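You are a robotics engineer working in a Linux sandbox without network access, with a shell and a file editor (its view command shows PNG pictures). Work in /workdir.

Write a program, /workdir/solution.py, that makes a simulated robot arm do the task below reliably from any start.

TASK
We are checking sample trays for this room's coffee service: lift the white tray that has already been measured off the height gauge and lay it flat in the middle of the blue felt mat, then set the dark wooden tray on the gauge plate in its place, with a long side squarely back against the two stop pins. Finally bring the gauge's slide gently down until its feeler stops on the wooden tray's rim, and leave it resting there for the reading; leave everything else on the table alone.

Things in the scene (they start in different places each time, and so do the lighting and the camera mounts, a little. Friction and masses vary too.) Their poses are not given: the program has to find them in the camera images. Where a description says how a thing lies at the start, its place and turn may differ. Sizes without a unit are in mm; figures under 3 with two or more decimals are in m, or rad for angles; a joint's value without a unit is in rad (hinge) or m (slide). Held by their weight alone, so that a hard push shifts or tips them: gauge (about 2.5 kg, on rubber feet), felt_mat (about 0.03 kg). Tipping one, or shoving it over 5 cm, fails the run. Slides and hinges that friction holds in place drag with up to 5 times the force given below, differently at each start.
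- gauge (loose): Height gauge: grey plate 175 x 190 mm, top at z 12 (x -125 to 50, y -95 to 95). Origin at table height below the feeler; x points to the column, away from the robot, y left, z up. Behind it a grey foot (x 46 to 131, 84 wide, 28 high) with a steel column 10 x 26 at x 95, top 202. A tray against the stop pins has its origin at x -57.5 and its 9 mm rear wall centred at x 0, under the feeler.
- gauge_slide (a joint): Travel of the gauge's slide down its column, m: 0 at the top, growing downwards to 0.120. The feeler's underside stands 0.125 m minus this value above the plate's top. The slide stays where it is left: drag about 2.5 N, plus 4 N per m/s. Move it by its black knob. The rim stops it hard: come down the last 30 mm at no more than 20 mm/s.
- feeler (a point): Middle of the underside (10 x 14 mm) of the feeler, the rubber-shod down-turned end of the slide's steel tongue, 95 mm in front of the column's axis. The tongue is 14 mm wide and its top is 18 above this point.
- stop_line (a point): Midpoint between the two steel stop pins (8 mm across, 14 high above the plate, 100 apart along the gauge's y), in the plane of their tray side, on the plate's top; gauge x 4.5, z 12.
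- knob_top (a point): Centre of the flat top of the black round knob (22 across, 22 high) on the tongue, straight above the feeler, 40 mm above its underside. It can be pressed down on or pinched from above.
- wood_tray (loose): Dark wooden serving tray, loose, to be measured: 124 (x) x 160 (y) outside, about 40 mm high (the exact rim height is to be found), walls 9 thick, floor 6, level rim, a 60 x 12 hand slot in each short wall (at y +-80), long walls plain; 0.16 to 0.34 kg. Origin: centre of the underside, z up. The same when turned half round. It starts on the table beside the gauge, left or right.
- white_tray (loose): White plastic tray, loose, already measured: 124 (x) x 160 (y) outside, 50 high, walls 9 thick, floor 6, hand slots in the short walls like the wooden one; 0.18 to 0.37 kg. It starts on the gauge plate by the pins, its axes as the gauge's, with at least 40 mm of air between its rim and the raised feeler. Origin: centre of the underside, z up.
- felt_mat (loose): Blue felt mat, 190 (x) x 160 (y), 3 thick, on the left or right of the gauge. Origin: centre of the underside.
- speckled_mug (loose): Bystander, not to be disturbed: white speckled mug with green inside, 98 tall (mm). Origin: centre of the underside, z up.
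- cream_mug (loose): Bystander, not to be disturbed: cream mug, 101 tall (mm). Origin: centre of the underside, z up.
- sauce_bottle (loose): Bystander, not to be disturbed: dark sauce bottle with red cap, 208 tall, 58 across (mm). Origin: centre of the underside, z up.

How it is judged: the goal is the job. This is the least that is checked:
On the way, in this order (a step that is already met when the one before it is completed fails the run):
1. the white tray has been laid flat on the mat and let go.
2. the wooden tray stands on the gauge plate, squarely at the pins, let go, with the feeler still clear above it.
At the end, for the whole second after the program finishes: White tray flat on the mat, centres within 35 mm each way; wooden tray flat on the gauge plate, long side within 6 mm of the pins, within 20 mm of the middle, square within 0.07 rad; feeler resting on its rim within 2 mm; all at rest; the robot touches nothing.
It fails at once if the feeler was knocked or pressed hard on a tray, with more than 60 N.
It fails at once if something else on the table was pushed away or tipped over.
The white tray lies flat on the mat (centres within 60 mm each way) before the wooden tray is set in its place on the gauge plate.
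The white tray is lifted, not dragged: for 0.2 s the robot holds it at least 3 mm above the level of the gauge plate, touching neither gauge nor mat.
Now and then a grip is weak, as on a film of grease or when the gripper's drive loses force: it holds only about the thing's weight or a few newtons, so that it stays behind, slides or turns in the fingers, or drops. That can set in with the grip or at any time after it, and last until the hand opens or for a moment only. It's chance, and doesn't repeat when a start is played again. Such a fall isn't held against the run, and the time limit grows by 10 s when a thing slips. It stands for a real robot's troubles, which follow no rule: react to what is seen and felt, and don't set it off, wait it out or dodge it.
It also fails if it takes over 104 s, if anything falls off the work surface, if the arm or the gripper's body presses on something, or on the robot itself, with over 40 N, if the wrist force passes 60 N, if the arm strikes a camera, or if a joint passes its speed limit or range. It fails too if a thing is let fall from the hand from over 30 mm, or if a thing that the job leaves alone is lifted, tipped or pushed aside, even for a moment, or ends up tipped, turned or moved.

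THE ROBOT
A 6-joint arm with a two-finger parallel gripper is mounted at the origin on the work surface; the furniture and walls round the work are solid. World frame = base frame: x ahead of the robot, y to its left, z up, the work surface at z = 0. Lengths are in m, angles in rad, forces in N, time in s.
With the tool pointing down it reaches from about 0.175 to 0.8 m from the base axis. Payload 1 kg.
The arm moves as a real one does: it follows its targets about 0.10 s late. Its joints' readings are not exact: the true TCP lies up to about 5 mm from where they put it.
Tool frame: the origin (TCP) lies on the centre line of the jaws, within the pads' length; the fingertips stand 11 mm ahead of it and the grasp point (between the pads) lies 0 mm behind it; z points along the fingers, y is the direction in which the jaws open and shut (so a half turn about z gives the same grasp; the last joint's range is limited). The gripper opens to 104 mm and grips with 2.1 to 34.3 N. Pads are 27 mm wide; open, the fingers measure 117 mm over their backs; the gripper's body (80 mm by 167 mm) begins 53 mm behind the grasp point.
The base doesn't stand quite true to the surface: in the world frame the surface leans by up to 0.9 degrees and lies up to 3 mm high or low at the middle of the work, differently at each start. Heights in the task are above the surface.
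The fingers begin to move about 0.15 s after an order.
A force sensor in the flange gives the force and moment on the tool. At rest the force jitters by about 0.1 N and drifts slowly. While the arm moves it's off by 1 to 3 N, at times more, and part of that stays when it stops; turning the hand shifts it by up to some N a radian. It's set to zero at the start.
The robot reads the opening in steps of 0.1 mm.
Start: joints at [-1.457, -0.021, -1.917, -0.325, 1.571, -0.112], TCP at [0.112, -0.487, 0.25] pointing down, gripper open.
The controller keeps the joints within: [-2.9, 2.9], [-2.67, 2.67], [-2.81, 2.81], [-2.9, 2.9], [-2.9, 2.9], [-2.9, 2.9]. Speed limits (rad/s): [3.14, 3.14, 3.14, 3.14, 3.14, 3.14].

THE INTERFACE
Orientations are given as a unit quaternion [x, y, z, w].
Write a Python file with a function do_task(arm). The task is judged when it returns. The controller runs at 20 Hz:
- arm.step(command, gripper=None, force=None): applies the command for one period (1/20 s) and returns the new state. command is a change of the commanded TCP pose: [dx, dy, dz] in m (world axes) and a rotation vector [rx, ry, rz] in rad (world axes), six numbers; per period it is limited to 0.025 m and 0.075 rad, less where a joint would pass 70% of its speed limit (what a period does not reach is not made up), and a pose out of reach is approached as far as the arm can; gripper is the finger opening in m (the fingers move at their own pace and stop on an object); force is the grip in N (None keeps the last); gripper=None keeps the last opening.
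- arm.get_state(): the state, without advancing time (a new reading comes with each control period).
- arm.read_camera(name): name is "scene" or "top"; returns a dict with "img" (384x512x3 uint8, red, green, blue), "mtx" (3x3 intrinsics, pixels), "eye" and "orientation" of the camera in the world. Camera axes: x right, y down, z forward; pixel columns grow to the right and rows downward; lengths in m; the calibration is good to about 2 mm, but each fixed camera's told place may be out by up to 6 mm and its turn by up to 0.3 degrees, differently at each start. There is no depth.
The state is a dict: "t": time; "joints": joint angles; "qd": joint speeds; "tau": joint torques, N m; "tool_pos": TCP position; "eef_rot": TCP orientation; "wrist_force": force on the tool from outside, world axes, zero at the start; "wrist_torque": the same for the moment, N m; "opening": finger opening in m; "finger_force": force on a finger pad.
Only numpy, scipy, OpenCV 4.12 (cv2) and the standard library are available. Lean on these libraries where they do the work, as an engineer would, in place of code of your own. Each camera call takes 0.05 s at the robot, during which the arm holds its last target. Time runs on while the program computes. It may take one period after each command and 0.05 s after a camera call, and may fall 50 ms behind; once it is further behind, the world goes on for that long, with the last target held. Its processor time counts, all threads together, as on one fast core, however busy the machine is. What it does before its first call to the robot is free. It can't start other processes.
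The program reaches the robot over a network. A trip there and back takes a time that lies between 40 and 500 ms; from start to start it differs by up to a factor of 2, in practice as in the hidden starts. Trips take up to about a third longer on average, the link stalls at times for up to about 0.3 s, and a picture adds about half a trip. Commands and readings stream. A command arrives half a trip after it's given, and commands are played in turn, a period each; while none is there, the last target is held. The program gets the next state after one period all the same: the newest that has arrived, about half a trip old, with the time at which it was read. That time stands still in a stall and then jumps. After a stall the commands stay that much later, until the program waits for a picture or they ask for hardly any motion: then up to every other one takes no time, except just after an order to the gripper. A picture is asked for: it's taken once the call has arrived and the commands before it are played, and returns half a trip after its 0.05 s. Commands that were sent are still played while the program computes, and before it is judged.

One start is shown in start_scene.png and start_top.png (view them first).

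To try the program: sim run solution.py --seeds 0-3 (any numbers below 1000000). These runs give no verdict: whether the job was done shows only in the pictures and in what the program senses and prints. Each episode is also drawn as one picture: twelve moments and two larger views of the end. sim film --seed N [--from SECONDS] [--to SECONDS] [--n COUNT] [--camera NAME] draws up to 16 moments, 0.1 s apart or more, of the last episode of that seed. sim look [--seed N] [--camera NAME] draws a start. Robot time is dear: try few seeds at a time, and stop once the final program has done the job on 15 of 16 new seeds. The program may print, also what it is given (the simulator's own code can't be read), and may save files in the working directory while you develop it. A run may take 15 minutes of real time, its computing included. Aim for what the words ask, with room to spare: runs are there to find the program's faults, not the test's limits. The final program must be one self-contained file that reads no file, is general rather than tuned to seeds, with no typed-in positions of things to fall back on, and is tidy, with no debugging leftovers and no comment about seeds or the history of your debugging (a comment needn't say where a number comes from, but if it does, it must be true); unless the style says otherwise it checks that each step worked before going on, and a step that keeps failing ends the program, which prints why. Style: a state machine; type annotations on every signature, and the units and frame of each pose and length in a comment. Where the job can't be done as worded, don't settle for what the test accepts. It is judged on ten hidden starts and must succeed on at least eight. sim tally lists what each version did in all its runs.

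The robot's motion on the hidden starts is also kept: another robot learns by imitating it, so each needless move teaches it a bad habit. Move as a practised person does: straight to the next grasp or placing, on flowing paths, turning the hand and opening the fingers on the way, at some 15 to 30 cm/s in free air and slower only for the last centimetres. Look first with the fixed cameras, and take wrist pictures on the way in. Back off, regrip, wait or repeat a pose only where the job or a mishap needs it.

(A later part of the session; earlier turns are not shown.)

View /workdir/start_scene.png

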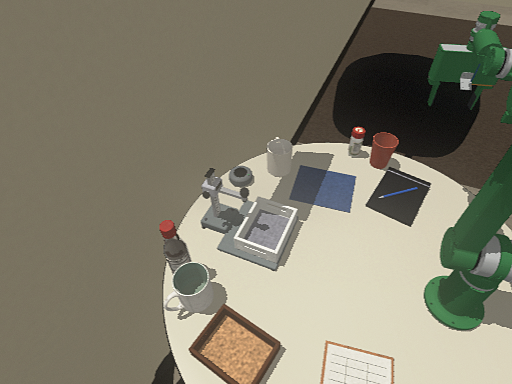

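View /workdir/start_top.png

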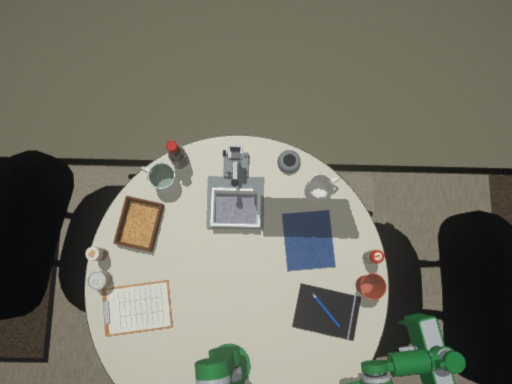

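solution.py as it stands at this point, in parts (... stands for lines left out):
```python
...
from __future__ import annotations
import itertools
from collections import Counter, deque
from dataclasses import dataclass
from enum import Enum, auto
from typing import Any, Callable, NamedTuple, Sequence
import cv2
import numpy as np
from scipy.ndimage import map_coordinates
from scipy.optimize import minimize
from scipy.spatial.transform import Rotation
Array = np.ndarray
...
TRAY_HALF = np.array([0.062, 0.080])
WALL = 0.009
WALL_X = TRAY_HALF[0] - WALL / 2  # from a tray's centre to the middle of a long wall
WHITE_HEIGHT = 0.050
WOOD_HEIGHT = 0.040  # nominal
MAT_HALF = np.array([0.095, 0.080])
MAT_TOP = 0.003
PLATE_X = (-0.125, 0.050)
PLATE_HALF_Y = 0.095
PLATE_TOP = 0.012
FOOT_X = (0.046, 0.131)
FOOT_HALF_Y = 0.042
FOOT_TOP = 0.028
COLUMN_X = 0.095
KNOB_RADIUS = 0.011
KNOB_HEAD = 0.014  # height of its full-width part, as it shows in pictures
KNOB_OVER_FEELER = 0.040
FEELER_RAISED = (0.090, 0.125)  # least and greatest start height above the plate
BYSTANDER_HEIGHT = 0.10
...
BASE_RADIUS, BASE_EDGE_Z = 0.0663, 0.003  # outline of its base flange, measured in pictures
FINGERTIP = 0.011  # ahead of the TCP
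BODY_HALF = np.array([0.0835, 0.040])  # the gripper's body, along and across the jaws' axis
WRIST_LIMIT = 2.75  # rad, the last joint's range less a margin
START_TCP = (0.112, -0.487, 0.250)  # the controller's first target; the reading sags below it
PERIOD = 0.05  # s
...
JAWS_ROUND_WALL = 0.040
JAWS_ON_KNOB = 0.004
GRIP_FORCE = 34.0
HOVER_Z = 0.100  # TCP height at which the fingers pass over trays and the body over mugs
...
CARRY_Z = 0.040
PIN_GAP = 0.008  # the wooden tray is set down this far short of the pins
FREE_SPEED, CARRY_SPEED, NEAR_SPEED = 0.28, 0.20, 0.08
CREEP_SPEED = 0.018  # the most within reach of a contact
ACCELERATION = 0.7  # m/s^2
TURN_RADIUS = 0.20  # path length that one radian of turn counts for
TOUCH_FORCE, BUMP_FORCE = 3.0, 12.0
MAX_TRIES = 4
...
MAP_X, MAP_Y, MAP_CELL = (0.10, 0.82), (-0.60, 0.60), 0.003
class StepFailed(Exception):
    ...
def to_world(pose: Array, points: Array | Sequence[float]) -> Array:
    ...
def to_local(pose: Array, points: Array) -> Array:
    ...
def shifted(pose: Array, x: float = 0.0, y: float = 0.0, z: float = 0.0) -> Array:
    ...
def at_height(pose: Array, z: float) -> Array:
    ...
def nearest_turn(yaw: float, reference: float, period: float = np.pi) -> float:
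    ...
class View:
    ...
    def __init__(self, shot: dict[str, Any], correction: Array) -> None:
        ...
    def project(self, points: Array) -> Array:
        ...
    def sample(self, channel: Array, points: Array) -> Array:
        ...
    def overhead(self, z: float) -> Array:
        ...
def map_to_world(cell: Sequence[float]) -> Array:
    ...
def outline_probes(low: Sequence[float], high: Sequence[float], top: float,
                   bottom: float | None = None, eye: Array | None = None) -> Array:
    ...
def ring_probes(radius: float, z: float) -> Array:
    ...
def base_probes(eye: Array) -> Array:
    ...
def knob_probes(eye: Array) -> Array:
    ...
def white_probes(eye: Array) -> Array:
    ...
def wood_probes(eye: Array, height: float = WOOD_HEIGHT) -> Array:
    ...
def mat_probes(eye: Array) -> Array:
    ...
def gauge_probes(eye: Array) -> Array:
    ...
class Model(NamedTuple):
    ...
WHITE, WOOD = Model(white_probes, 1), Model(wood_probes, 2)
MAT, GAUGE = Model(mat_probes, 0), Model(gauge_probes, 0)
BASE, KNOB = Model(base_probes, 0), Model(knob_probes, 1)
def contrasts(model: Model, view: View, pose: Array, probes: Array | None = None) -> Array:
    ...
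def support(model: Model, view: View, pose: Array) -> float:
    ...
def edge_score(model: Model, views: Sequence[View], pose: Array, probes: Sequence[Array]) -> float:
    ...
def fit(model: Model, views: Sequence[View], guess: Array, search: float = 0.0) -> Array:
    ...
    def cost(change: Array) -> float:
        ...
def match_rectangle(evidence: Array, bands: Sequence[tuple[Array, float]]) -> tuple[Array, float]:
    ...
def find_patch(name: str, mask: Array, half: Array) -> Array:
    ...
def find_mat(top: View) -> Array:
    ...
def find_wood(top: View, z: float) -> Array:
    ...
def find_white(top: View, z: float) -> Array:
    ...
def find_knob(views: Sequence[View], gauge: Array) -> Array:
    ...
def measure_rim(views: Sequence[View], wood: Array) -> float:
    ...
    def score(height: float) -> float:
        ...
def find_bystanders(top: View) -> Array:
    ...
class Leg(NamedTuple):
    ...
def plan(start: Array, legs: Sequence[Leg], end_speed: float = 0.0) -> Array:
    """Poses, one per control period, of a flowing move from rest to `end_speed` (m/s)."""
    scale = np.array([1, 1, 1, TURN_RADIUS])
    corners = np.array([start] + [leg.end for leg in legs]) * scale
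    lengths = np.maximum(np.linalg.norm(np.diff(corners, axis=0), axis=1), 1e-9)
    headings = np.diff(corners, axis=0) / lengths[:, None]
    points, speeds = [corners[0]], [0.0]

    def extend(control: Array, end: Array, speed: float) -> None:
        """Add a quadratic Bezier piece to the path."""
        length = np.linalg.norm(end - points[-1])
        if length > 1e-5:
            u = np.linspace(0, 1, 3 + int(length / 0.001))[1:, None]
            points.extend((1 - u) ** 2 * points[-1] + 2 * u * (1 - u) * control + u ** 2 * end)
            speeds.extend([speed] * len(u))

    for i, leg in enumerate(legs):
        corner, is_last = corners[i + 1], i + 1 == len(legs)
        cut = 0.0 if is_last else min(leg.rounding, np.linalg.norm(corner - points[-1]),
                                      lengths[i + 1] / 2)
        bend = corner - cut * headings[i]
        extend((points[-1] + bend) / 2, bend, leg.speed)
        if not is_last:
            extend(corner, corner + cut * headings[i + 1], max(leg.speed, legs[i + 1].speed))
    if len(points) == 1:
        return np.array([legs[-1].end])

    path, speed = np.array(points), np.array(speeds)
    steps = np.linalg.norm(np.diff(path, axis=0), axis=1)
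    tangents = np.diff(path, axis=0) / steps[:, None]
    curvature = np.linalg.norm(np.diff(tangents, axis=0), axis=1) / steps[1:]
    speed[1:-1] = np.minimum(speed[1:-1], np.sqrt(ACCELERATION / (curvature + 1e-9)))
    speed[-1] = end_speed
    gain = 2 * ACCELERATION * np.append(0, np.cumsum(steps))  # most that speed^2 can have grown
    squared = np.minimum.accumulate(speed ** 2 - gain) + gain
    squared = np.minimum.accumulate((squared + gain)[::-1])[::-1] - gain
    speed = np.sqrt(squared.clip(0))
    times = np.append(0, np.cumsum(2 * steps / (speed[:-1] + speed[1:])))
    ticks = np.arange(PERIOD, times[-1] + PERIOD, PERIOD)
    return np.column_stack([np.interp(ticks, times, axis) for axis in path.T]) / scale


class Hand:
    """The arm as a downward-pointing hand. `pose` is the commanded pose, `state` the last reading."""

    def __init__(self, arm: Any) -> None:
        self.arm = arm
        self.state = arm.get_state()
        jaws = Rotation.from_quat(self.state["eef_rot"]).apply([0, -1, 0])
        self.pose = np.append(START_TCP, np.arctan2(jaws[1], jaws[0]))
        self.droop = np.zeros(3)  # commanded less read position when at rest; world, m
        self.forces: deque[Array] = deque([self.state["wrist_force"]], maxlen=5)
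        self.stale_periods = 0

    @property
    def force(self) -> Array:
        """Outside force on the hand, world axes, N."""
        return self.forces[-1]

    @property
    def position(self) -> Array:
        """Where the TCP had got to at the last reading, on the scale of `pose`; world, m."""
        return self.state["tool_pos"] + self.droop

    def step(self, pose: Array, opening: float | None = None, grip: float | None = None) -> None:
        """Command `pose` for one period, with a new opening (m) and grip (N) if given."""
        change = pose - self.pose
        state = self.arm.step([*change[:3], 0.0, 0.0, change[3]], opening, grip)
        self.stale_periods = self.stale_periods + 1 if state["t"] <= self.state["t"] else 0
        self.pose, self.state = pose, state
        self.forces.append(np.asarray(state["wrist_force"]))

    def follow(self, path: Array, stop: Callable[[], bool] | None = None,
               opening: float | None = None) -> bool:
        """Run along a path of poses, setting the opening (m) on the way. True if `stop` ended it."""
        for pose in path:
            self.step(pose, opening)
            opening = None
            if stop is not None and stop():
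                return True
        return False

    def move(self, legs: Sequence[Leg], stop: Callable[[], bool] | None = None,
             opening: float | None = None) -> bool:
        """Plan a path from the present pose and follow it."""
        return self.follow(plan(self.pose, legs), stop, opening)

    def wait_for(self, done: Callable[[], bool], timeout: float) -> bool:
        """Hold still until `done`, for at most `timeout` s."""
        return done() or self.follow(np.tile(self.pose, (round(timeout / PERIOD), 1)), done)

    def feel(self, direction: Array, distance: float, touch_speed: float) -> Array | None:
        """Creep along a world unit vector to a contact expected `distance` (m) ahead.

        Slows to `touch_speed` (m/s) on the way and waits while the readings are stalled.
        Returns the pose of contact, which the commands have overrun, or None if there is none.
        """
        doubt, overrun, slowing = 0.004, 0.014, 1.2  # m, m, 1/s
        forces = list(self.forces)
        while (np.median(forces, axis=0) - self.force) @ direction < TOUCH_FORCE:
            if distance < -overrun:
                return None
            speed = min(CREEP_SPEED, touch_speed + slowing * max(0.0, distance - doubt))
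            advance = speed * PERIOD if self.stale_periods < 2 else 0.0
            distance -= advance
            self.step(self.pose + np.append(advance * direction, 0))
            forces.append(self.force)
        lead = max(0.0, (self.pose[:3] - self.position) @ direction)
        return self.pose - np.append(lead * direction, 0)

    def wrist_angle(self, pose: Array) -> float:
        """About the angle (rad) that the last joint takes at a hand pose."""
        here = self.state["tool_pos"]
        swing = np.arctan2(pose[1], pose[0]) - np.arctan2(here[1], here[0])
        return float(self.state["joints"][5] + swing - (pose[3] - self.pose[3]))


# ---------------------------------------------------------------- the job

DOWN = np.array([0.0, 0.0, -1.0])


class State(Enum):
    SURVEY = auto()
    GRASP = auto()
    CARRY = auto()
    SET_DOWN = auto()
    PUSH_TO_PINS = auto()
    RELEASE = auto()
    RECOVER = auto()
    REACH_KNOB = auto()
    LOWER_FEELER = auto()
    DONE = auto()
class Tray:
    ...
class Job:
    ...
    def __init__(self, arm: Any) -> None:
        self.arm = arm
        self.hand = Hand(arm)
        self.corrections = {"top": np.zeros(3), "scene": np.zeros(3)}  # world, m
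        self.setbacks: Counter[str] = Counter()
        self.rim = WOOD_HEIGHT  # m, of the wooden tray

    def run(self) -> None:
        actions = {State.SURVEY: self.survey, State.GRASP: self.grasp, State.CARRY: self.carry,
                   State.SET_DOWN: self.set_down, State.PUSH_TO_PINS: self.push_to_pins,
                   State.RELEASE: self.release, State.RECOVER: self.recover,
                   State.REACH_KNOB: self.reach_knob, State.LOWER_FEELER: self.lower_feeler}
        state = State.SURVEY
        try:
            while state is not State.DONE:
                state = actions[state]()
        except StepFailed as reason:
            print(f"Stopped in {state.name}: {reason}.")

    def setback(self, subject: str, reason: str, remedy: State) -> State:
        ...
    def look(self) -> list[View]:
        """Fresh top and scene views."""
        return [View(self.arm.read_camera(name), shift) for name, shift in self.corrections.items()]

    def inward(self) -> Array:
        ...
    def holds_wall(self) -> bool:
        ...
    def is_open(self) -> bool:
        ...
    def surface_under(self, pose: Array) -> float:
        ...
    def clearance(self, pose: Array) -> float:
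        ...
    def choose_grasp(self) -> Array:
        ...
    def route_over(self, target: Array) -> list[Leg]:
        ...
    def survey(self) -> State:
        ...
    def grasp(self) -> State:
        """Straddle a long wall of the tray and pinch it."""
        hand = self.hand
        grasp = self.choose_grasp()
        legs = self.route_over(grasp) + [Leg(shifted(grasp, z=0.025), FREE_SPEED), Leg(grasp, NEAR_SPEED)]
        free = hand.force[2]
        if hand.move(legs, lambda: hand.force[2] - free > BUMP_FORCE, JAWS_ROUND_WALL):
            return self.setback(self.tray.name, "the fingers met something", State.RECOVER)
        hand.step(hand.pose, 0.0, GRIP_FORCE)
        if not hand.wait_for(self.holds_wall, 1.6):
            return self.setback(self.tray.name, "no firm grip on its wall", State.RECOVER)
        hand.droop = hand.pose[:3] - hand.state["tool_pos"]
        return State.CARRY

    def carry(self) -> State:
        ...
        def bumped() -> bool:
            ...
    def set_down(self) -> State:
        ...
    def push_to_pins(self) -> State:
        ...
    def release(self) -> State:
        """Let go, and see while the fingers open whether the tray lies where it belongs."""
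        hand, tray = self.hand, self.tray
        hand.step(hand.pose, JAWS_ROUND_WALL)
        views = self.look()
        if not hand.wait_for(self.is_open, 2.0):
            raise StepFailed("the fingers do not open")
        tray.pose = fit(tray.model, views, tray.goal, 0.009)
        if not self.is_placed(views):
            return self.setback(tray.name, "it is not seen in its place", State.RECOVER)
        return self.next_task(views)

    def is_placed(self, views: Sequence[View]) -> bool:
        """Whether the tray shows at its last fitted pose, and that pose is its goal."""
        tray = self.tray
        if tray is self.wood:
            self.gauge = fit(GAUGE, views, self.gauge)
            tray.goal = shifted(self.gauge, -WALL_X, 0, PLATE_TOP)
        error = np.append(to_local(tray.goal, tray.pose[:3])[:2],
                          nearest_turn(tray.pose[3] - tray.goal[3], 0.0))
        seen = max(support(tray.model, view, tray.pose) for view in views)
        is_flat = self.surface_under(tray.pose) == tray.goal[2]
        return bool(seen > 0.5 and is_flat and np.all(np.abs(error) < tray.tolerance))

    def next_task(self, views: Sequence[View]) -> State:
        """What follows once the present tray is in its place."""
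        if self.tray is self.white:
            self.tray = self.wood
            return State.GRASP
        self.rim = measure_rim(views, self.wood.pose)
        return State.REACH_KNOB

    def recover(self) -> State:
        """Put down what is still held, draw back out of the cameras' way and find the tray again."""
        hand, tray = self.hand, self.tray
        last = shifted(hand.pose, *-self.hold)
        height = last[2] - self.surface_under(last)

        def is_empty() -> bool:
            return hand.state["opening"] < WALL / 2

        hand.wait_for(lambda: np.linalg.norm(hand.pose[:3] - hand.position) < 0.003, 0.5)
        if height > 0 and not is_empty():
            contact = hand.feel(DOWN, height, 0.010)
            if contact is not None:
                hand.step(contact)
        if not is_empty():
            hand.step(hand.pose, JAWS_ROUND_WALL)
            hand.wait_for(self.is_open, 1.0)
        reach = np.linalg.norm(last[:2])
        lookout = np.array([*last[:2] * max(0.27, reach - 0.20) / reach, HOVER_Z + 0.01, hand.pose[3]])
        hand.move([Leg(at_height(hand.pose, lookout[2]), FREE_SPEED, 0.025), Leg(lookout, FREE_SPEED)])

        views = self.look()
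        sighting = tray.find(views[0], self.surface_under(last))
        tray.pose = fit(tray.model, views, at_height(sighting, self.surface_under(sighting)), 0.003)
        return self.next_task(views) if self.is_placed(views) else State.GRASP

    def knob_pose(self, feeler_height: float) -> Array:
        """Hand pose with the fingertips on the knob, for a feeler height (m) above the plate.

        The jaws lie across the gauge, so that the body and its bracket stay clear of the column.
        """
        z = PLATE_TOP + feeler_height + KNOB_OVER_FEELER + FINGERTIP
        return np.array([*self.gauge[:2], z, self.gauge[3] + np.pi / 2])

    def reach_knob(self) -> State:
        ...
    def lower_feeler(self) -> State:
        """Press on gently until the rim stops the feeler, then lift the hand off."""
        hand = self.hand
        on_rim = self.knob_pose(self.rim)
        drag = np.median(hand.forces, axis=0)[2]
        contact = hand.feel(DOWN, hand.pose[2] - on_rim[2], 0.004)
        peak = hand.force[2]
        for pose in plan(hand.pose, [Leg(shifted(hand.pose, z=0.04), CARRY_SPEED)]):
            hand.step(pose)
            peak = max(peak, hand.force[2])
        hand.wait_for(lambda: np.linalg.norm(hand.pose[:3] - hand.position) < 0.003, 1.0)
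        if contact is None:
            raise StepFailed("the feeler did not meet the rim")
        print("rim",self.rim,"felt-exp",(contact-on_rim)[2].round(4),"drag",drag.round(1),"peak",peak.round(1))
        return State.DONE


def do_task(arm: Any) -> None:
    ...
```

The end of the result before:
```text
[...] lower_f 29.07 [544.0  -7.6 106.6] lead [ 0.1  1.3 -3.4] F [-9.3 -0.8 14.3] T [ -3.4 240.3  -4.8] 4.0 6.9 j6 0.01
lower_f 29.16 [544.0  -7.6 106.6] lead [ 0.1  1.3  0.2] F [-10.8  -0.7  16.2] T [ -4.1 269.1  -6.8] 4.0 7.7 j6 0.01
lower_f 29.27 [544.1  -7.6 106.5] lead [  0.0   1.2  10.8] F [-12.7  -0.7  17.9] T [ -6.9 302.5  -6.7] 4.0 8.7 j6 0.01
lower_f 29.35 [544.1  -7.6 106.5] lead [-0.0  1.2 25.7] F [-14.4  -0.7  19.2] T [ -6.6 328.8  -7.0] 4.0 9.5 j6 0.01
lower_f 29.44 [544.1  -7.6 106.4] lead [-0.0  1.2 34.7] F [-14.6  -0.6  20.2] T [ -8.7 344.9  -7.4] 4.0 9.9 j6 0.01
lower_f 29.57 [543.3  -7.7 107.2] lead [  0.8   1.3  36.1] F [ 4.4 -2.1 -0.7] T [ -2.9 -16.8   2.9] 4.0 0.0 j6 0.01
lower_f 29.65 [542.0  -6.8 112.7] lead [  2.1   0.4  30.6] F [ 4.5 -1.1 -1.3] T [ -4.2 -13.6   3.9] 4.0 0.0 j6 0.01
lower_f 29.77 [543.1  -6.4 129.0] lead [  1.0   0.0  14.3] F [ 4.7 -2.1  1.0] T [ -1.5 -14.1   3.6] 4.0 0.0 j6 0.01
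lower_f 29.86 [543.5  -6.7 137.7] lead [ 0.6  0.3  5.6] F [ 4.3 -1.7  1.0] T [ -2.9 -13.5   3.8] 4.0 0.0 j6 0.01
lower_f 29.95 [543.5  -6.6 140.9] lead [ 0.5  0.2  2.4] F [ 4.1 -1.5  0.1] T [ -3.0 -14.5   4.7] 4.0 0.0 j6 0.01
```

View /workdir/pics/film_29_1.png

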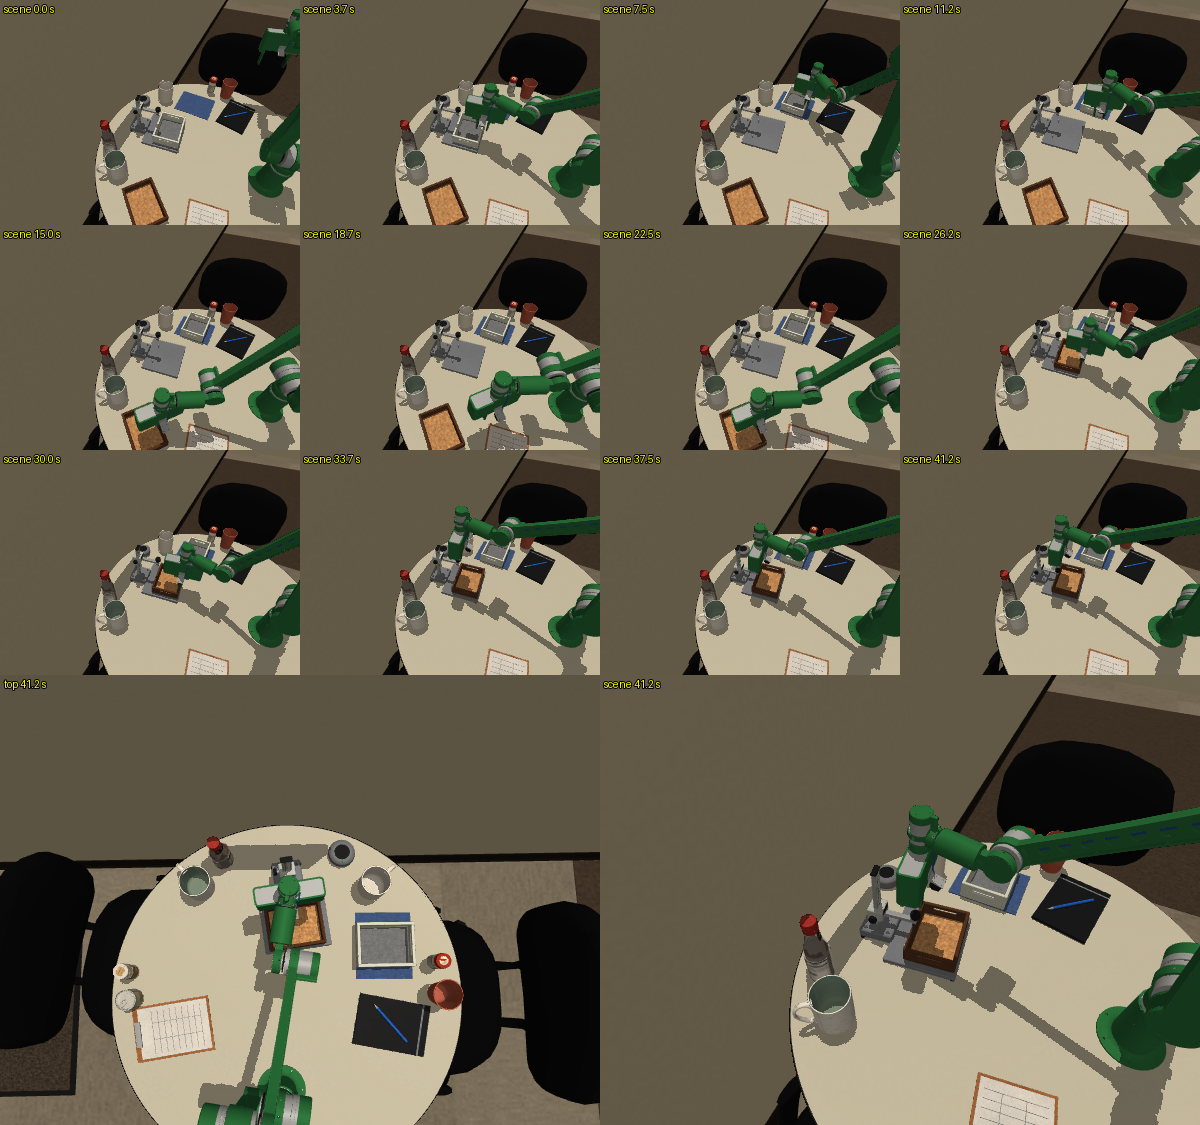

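```bash
cd /workdir; python - <<'E'
s=open('tail.py').read()
def sub(a,b,new):
    global s
    i=s.index(a);j=s.index(b,i);s=s[:i]+new+s[j:]
sub('    def recover(','    def knob_pose','''    def put_down(self) -> State:
        """After a mishap: lower what is still between the fingers to the surface, and let go."""
        hand = self.hand
        hand.wait_for(hand.has_arrived, 0.5)
        held = shifted(hand.pose, *-self.hold)
        height = held[2] - self.surface_under(held)
        if WALL / 2 < hand.state["opening"] < JAWS_ROUND_WALL - 0.002:
            contact = hand.feel(DOWN, height, 0.010, overrun=0.002)
            if contact is not None:
                hand.step(contact)
        hand.step(hand.pose, JAWS_ROUND_WALL)
        if not hand.wait_for(self.is_open, 2.0):
            raise StepFailed("the fingers do not open")
        return State.FIND_AGAIN

    def find_again(self) -> State:
        """Look for the tray where it lay and under the hand; else draw back and search the table."""
        hand, tray = self.hand, self.tray
        views = self.look()
        held = shifted(hand.pose, *-self.hold)
        sighting = max((self.refit(views, guess) for guess in (tray.pose, held)),
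                       key=lambda pose: support(tray.model, views[0], pose))
        if support(tray.model, views[0], sighting) < 0.65:
            reach = np.linalg.norm(held[:2])
            lookout = np.array([*held[:2] * max(0.27, reach - 0.20) / reach, HOVER_Z + 0.01, held[3]])
            hand.move([Leg(at_height(hand.pose, lookout[2]), FREE_SPEED, 0.025), Leg(lookout, FREE_SPEED)])
            views = self.look()
            sighting = self.refit(views, tray.find(views[0], self.surface_under(held)))
        tray.pose = sighting
        return self.next_task(views) if self.is_placed(views) else State.GRASP

    def refit(self, views: Sequence[View], guess: Array) -> Array:
        """Pose of the tray, resting on what is under it, near a guessed pose."""
        return fit(self.tray.model, views, at_height(guess, self.surface_under(guess)), 0.009)

''')
s=s.replace("fit(tray.model, views, tray.goal, 0.009)","self.refit(views, tray.goal)")
s=s.replace("    RECOVER = auto()","    PUT_DOWN = auto()\n    FIND_AGAIN = auto()")
s=s.replace("State.RECOVER: self.recover,","State.PUT_DOWN: self.put_down,\n                   State.FIND_AGAIN: self.find_again,")
s=s.replace('in its place", State.RECOVER','in its place", State.FIND_AGAIN').replace("State.RECOVER","State.PUT_DOWN")
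s=s.replace("touch_speed: float) -> Array | None:","touch_speed: float,\n             overrun: float = 0.014) -> Array | None:")
s=s.replace("doubt, overrun, slowing = 0.004, 0.014, 1.2  # m, m, 1/s","doubt, slowing = 0.004, 1.2  # m, 1/s")
s=s.replace("Returns the pose of contact, which the commands have overrun, or None if there is none.","Returns the pose of contact, which the commands have passed by then, or None if\n        nothing is felt up to `overrun` (m) beyond the expected place.")
s=s.replace("lambda: np.linalg.norm(hand.pose[:3] - hand.position) < 0.003, 1.0","hand.has_arrived, 1.0")
s=s.replace('''    def step(self, pose''','''    def has_arrived(self) -> bool:
        """Whether the readings have caught up with the commanded position."""
        return bool(np.linalg.norm(self.pose[:3] - self.position) < 0.003)

    def step(self, pose''')
s=s.replace("seen > 0.5","seen > 0.45")
open('tail.py','w').write(s)
E
cat head.py tail.py > solution.py
cat > mock.py <<'E'
import pickle,sys,glob
from solution import *
np.set_printoptions(precision=0,suppress=True,linewidth=200)
log,shots,k=pickle.load(open('data/L0.pkl','rb'))
if len(sys.argv)>2:
  from scipy.optimize import least_squares
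  v=View(shots[5][2],k['corrections']['scene'])
  px=lambda x,y:np.array([130+(x%630)*320/630,110+(y-540)*274/540])
  obs=[(np.array([.4057,.0764,.0365,-.14]),px(909,840)),(np.r_[log[-1][2][:3]+[-.001,-.002,.004],1.43],px(1498,727)),(np.array([.3053,.277,.0403,-.1]),px(308,1057))]
  r=least_squares(lambda b:np.concatenate([v.project(to_world(p,b))-u for p,u in obs]),[0,.07,.1]);print('bracket',r.x*1e3,r.fun)
class Arm:
    def __init__(s,d): s.d=d;s.p=np.r_[START_TCP,.227];s.t=0;s.o=.1;s.tr=[];s.job=None
    def get_state(s):
        j=np.zeros(6);j[5]=np.arctan2(s.p[1],s.p[0])+1.458-s.p[3]
        return dict(t=s.t,joints=j,tool_pos=s.p[:3].copy(),eef_rot=[.7829,-.6221,0,0],wrist_force=np.zeros(3),opening=max(s.o,.009),finger_force=34)
    def read_camera(s,n): return s.d[n]
    def step(s,c,g=None,f=None):
        assert abs(c[5])<.075 and np.linalg.norm(c[:3])<.025
        s.p+=np.r_[c[:3],c[5]];s.t+=.05
        if g is not None:s.o=g
        s.tr.append((s.p.copy(),shifted(s.p,*-s.job.hold) if s.o==0 else None,s.get_state()['joints'][5]));return s.get_state()
def feel(h,d,dist,sp,overrun=0):
    for i in range(10): h.step(h.pose+np.r_[d*dist/10,0])
    return h.pose
Hand.feel=feel;Job.is_placed=lambda s,v:True;Job.refit=lambda s,v,g:g
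import solution;solution.measure_rim=lambda *a:.04;solution.print=lambda *a:None
def dist(p,O,c,h): return (np.linalg.norm((abs(to_local(p,O)[:,:2]-c)-h).clip(0),axis=1)-O[:,2]).min()
rng=np.random.default_rng(0)
for sd in range(24):
  for rep in range(int(sys.argv[1])):
    a=Arm(pickle.load(open(f'data/s{sd}.pkl','rb')));j=a.job=Job(a);sv=j.survey
    def survey():
        r=sv()
        if rep: j.wood.pose[3]=rng.uniform(-1.57,1.57)
        j.w0=j.wood.pose.copy();return r
    j.survey=survey;j.run()
    O=j.obstacles[:-3];K=j.obstacles[-3:];pins=to_world(j.gauge,[[.0085,.05,0],[.0085,-.05,0]]);pins[:,2]=.004
    last=max(i for i,x in enumerate(a.tr) if x[1] is not None);tr=a.tr[:last]
    r=np.array([min(dist(p,O,0,BODY_HALF) for p,t,_ in tr if p[2]<.06),min(dist(p,O,[0,.07],[.015,.02]) for p,t,_ in tr if p[2]<.06),min(dist(t,O,0,TRAY_HALF) for p,t,_ in tr if t is not None),dist(j.w0,O,0,TRAY_HALF),min(dist(p,K,0,BODY_HALF) for p,t,_ in tr),min(dist(p,K,[0,.07],[.015,.02]) for p,t,_ in tr)])*1e3
    Y=[t[3] for p,t,_ in tr if t is not None and t[2]<.001]
    if not rep or r.min()<15: print(sd,rep,'body,bracket,tray,tray0,knob-body,knob-bracket',r,'yaw %.0f->%.0f'%(np.degrees(Y[0]),np.degrees(tr[-1][0][3])),'j6 %.2f'%max(abs(x[2]) for x in a.tr))
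E
python mock.py 5 1
```

```text
bracket [ 0. 39. 71.] [ 1.  0.  0. -0. -1. -0.]
0 0 body,bracket,tray,tray0,knob-body,knob-bracket [ 59.  25.   3.  27.  20. 101.] yaw -30->-8 j6 2.27
0 1 body,bracket,tray,tray0,knob-body,knob-bracket [ 59.  25.   3.  40.  20. 101.] yaw 25->-8 j6 2.27
0 2 body,bracket,tray,tray0,knob-body,knob-bracket [ 59.  25.   3.  15.  20. 100.] yaw -41->-8 j6 2.27
0 3 body,bracket,tray,tray0,knob-body,knob-bracket [59. 25.  3. 33. 20. 71.] yaw -83->-8 j6 2.50
0 4 body,bracket,tray,tray0,knob-body,knob-bracket [59. 25.  3. 33. 20. 68.] yaw -87->-8 j6 2.58
1 0 body,bracket,tray,tray0,knob-body,knob-bracket [52. 41.  5. 12. 20. 99.] yaw 48->8 j6 1.26
1 1 body,bracket,tray,tray0,knob-body,knob-bracket [49. 55.  3.  9. 20. 99.] yaw 56->8 j6 1.19
1 2 body,bracket,tray,tray0,knob-body,knob-bracket [45. 84. -6. -6. 20. 99.] yaw 74->8 j6 1.19
1 3 body,bracket,tray,tray0,knob-body,knob-bracket [45. -5.  5.  5. 20. 99.] yaw 19->8 j6 1.81
1 4 body,bracket,tray,tray0,knob-body,knob-bracket [53. 29.  7. 13. 20. 99.] yaw 41->8 j6 1.38
2 0 body,bracket,tray,tray0,knob-body,knob-bracket [ 53.   9.  23.  35.  20. 101.] yaw 75->173 j6 2.12
2 1 body,bracket,tray,tray0,knob-body,knob-bracket [ 39.   9.  23.  48.  20. 101.] yaw 8->-7 j6 2.12
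2 2 body,bracket,tray,tray0,knob-body,knob-bracket [ 53.   9.  23.  39.  20. 101.] yaw 78->173 j6 2.12
2 3 body,bracket,tray,tray0,knob-body,knob-bracket [ 47.   9.  23.  28.  20. 101.] yaw 57->173 j6 2.12
2 4 body,bracket,tray,tray0,knob-body,knob-bracket [ 53.   9.  23.  47.  20. 101.] yaw 90->173 j6 2.12
3 0 body,bracket,tray,tray0,knob-body,knob-bracket [63. 14.  2. 29. 20. 75.] yaw -50->1 j6 1.99
3 1 body,bracket,tray,tray0,knob-body,knob-bracket [ 16.  14.   6.  22.  20. 101.] yaw 64->181 j6 1.98
3 2 body,bracket,tray,tray0,knob-body,knob-bracket [ 63.  14.   6.  24.  20. 101.] yaw 96->181 j6 1.98
3 3 body,bracket,tray,tray0,knob-body,knob-bracket [ 18.  14.  12.  47.  20. 101.] yaw 41->1 j6 1.98
3 4 body,bracket,tray,tray0,knob-body,knob-bracket [63. 14.  2. 33. 20. 67.] yaw -58->1 j6 2.02
4 0 body,bracket,tray,tray0,knob-body,knob-bracket [69. 68. 29. 43. 16. 80.] yaw 36->-7 j6 1.62
4 3 body,bracket,tray,tray0,knob-body,knob-bracket [ 13. 107.  25.  55.  16.  80.] yaw 144->173 j6 1.61
5 0 body,bracket,tray,tray0,knob-body,knob-bracket [79. 29.  0. 41. 20. 83.] yaw -82->-4 j6 2.41
5 1 body,bracket,tray,tray0,knob-body,knob-bracket [79. 29.  0. 41. 20. 80.] yaw -85->-4 j6 2.47
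5 2 body,bracket,tray,tray0,knob-body,knob-bracket [78. 29.  0. 37. 20. 97.] yaw -68->-4 j6 2.14
5 3 body,bracket,tray,tray0,knob-body,knob-bracket [ 37.  29.   0.  48.  20. 101.] yaw 31->-4 j6 2.06
5 4 body,bracket,tray,tray0,knob-body,knob-bracket [ 37.  29.   0.  48.  20. 101.] yaw 26->-4 j6 2.06
6 0 body,bracket,tray,tray0,knob-body,knob-bracket [ 47.  11. -20.  43.  20.  94.] yaw -56->-2 j6 2.08
6 1 body,bracket,tray,tray0,knob-body,knob-bracket [ -6.  11.   2.  52.  20. 101.] yaw 21->-2 j6 2.08
6 2 body,bracket,tray,tray0,knob-body,knob-bracket [ 41.  11.  -3.  29.  20. 101.] yaw -21->-2 j6 2.08
6 3 body,bracket,tray,tray0,knob-body,knob-bracket [ 42.  11. -25.  25.  20. 101.] yaw 89->178 j6 2.08
6 4 body,bracket,tray,tray0,knob-body,knob-bracket [ 40.  11. -25.  27.  20. 101.] yaw 86->-2 j6 2.08
7 0 body,bracket,tray,tray0,knob-body,knob-bracket [ 58. 159.  20.  20.  20. 101.] yaw 75->-5 j6 1.40
8 0 body,bracket,tray,tray0,knob-body,knob-bracket [ 66.  91.  30.  30.  20. 101.] yaw 88->185 j6 2.00
8 2 body,bracket,tray,tray0,knob-body,knob-bracket [ 33.  91.  -4.  -4.  20. 101.] yaw 40->5 j6 2.00
8 3 body,bracket,tray,tray0,knob-body,knob-bracket [ 54.  91.  14.  14.  20. 101.] yaw 5->5 j6 2.00
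8 4 body,bracket,tray,tray0,knob-body,knob-bracket [48. 91. -5. -5. 20. 78.] yaw -34->5 j6 2.00
9 0 body,bracket,tray,tray0,knob-body,knob-bracket [75. 82. 13. 29. 20. 70.] yaw -40->5 j6 1.91
10 0 body,bracket,tray,tray0,knob-body,knob-bracket [76. 70. 10. 31. 18. 84.] yaw 25->-6 j6 1.74
10 1 body,bracket,tray,tray0,knob-body,knob-bracket [76. 54.  7. 39. 18. 84.] yaw 13->-6 j6 1.93
10 2 body,bracket,tray,tray0,knob-body,knob-bracket [47. 76. -5. 27. 18. 84.] yaw 148->174 j6 1.70
10 3 body,bracket,tray,tray0,knob-body,knob-bracket [76. 60.  8. 35. 18. 84.] yaw 17->-6 j6 1.85
10 4 body,bracket,tray,tray0,knob-body,knob-bracket [52. 12. -4. 26. 18. 84.] yaw -29->-6 j6 2.73
11 0 body,bracket,tray,tray0,knob-body,knob-bracket [70. 44. 20. 31. 20. 93.] yaw 54->-8 j6 1.64
11 1 body,bracket,tray,tray0,knob-body,knob-bracket [-16.  32.  33.  42.  20.  93.] yaw -20->-8 j6 2.49
11 3 body,bracket,tray,tray0,knob-body,knob-bracket [  9. 117.  22.  40.  20.  93.] yaw 131->-8 j6 1.64
11 4 body,bracket,tray,tray0,knob-body,knob-bracket [54.  4. 14. 14. 20. 93.] yaw 22->-8 j6 1.69
12 0 body,bracket,tray,tray0,knob-body,knob-bracket [ 49.  65. -16.  30.  20. 101.] yaw 113->-6 j6 1.65
12 1 body,bracket,tray,tray0,knob-body,knob-bracket [ 63.  65. -15.  31.  20. 101.] yaw 105->-6 j6 1.65
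12 2 body,bracket,tray,tray0,knob-body,knob-bracket [ 61.  65.  -1.   8.  20. 101.] yaw 60->-6 j6 1.65
12 3 body,bracket,tray,tray0,knob-body,knob-bracket [ 61.  65.   3.  14.  20. 101.] yaw 52->-6 j6 1.65
12 4 body,bracket,tray,tray0,knob-body,knob-bracket [  3.  65. -18.  40.  20. 101.] yaw 133->-6 j6 1.65
13 0 body,bracket,tray,tray0,knob-body,knob-bracket [53. 87.  4. 28. 20. 96.] yaw 65->-4 j6 1.58
13 1 body,bracket,tray,tray0,knob-body,knob-bracket [53. 91.  4. 26. 20. 96.] yaw 68->-4 j6 1.58
13 2 body,bracket,tray,tray0,knob-body,knob-bracket [ 51. 134.   4.  28.  20.  96.] yaw 101->-4 j6 1.58
13 3 body,bracket,tray,tray0,knob-body,knob-bracket [-15.  41.  19.  51.  20.  96.] yaw -30->-4 j6 2.68
13 4 body,bracket,tray,tray0,knob-body,knob-bracket [ 15. 120.   6.  39.  20.  96.] yaw 117->-4 j6 1.58
14 0 body,bracket,tray,tray0,knob-body,knob-bracket [ 29.  47.   5.  29.  20. 101.] yaw 19->-8 j6 2.17
14 1 body,bracket,tray,tray0,knob-body,knob-bracket [ 55.  47.  -5.   1.  20. 101.] yaw -9->-8 j6 2.17
14 2 body,bracket,tray,tray0,knob-body,knob-bracket [ -3.  47. -21.  38.  20. 101.] yaw 53->-8 j6 2.17
14 3 body,bracket,tray,tray0,knob-body,knob-bracket [ 62.  27. -28.  22.  20.  68.] yaw -49->-8 j6 2.17
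14 4 body,bracket,tray,tray0,knob-body,knob-bracket [ 40. -10. -26.   2.  20.  45.] yaw -81->-8 j6 2.32
15 0 body,bracket,tray,tray0,knob-body,knob-bracket [ 46.  17.   4.  31.  20. 100.] yaw -6->-8 j6 2.24
15 1 body,bracket,tray,tray0,knob-body,knob-bracket [ 24.  31.  -1.  41.  20. 100.] yaw -17->-8 j6 2.45
15 2 body,bracket,tray,tray0,knob-body,knob-bracket [  5. 109. -10.  27.  20. 100.] yaw 126->-8 j6 1.59
15 3 body,bracket,tray,tray0,knob-body,knob-bracket [ 45. 115. -11.  16.  20. 100.] yaw 106->-8 j6 1.60
15 4 body,bracket,tray,tray0,knob-body,knob-bracket [ 74.  27.  13.  27.  20. 100.] yaw 14->-8 j6 1.84
16 0 body,bracket,tray,tray0,knob-body,knob-bracket [71. 77. 27. 27. 20. 95.] yaw 14->-3 j6 1.83
16 1 body,bracket,tray,tray0,knob-body,knob-bracket [ 35. 120.   9.  44.  20.  95.] yaw 144->177 j6 1.58
16 2 body,bracket,tray,tray0,knob-body,knob-bracket [66. 94. 10. 12. 20. 95.] yaw 31->-3 j6 1.57
16 3 body,bracket,tray,tray0,knob-body,knob-bracket [ 30. 119.   0.  24.  20.  95.] yaw 126->177 j6 1.58
16 4 body,bracket,tray,tray0,knob-body,knob-bracket [ 71. 114.  -1.  31.  20.  95.] yaw 79->-3 j6 1.57
17 0 body,bracket,tray,tray0,knob-body,knob-bracket [ 51. 136.   2.  15.  20.  97.] yaw -17->-2 j6 2.36
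17 1 body,bracket,tray,tray0,knob-body,knob-bracket [ 53. 132.  -4.  17.  20.  97.] yaw -24->-2 j6 2.49
17 2 body,bracket,tray,tray0,knob-body,knob-bracket [ 34. 145. -31. -13.  20.  97.] yaw 109->178 j6 1.72
17 3 body,bracket,tray,tray0,knob-body,knob-bracket [ 32. 145. -22. -22.  20.  97.] yaw 23->-2 j6 1.58
17 4 body,bracket,tray,tray0,knob-body,knob-bracket [ 35. 126. -28.  -5.  20.  97.] yaw 77->-2 j6 1.43
18 0 body,bracket,tray,tray0,knob-body,knob-bracket [ 47. 154.  27.  56.  20.  93.] yaw 114->-7 j6 1.56
18 1 body,bracket,tray,tray0,knob-body,knob-bracket [54.  5. 18. 18. 20. 93.] yaw -11->-7 j6 2.41
18 4 body,bracket,tray,tray0,knob-body,knob-bracket [50.  3. 17. 17. 20. 93.] yaw -14->-7 j6 2.47
19 0 body,bracket,tray,tray0,knob-body,knob-bracket [22. 98. -8.  7. 20. 97.] yaw 112->-7 j6 1.70
19 1 body,bracket,tray,tray0,knob-body,knob-bracket [ 28. -21. -12. -12.  20.  97.] yaw 22->-7 j6 1.79
19 2 body,bracket,tray,tray0,knob-body,knob-bracket [ 34.  84. -20. -20.  20.  97.] yaw 89->-7 j6 1.70
19 3 body,bracket,tray,tray0,knob-body,knob-bracket [ 33.  72. -13. -13.  20.  97.] yaw 81->-7 j6 1.70
19 4 body,bracket,tray,tray0,knob-body,knob-bracket [-16.  -7.   3.   3.  20.  97.] yaw -7->-7 j6 2.34
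20 0 body,bracket,tray,tray0,knob-body,knob-bracket [76. 71.  8. 34. 20. 93.] yaw -52->0 j6 2.09
20 1 body,bracket,tray,tray0,knob-body,knob-bracket [ 11.  73.  10.  43.  20. 101.] yaw 46->0 j6 2.09
20 3 body,bracket,tray,tray0,knob-body,knob-bracket [ 13. 124.  31.  53.  20. 101.] yaw 5->0 j6 2.09
20 4 body,bracket,tray,tray0,knob-body,knob-bracket [ 15.  66.   8.  37.  20. 101.] yaw 51->0 j6 2.09
21 0 body,bracket,tray,tray0,knob-body,knob-bracket [ 47.  19.   5.  32.  20. 101.] yaw 75->173 j6 2.10
21 2 body,bracket,tray,tray0,knob-body,knob-bracket [ 18.  19.  11.  63.  20. 101.] yaw 42->173 j6 2.10
21 3 body,bracket,tray,tray0,knob-body,knob-bracket [ 18.  19.  12.  64.  20. 101.] yaw 38->173 j6 2.10
21 4 body,bracket,tray,tray0,knob-body,knob-bracket [ 52.  19.   5.  30.  20. 101.] yaw 78->173 j6 2.10
22 0 body,bracket,tray,tray0,knob-body,knob-bracket [ 44.   3.  17.  17.  20. 101.] yaw 1->3 j6 2.07
22 1 body,bracket,tray,tray0,knob-body,knob-bracket [ 23. 100. -16.  -2.  20. 101.] yaw 111->3 j6 1.57
22 2 body,bracket,tray,tray0,knob-body,knob-bracket [ 51.  43. -11.   3.  20. 101.] yaw 41->3 j6 1.57
22 3 body,bracket,tray,tray0,knob-body,knob-bracket [ 57. 100. -18.  17.  20. 101.] yaw 77->3 j6 1.57
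22 4 body,bracket,tray,tray0,knob-body,knob-bracket [ 53. 100. -18.  13.  20. 101.] yaw 84->3 j6 1.57
23 0 body,bracket,tray,tray0,knob-body,knob-bracket [66. 98. 28. 28. 20. 86.] yaw 90->-7 j6 1.72
23 2 body,bracket,tray,tray0,knob-body,knob-bracket [57. 56.  3.  3. 20. 86.] yaw 65->-7 j6 1.72
```

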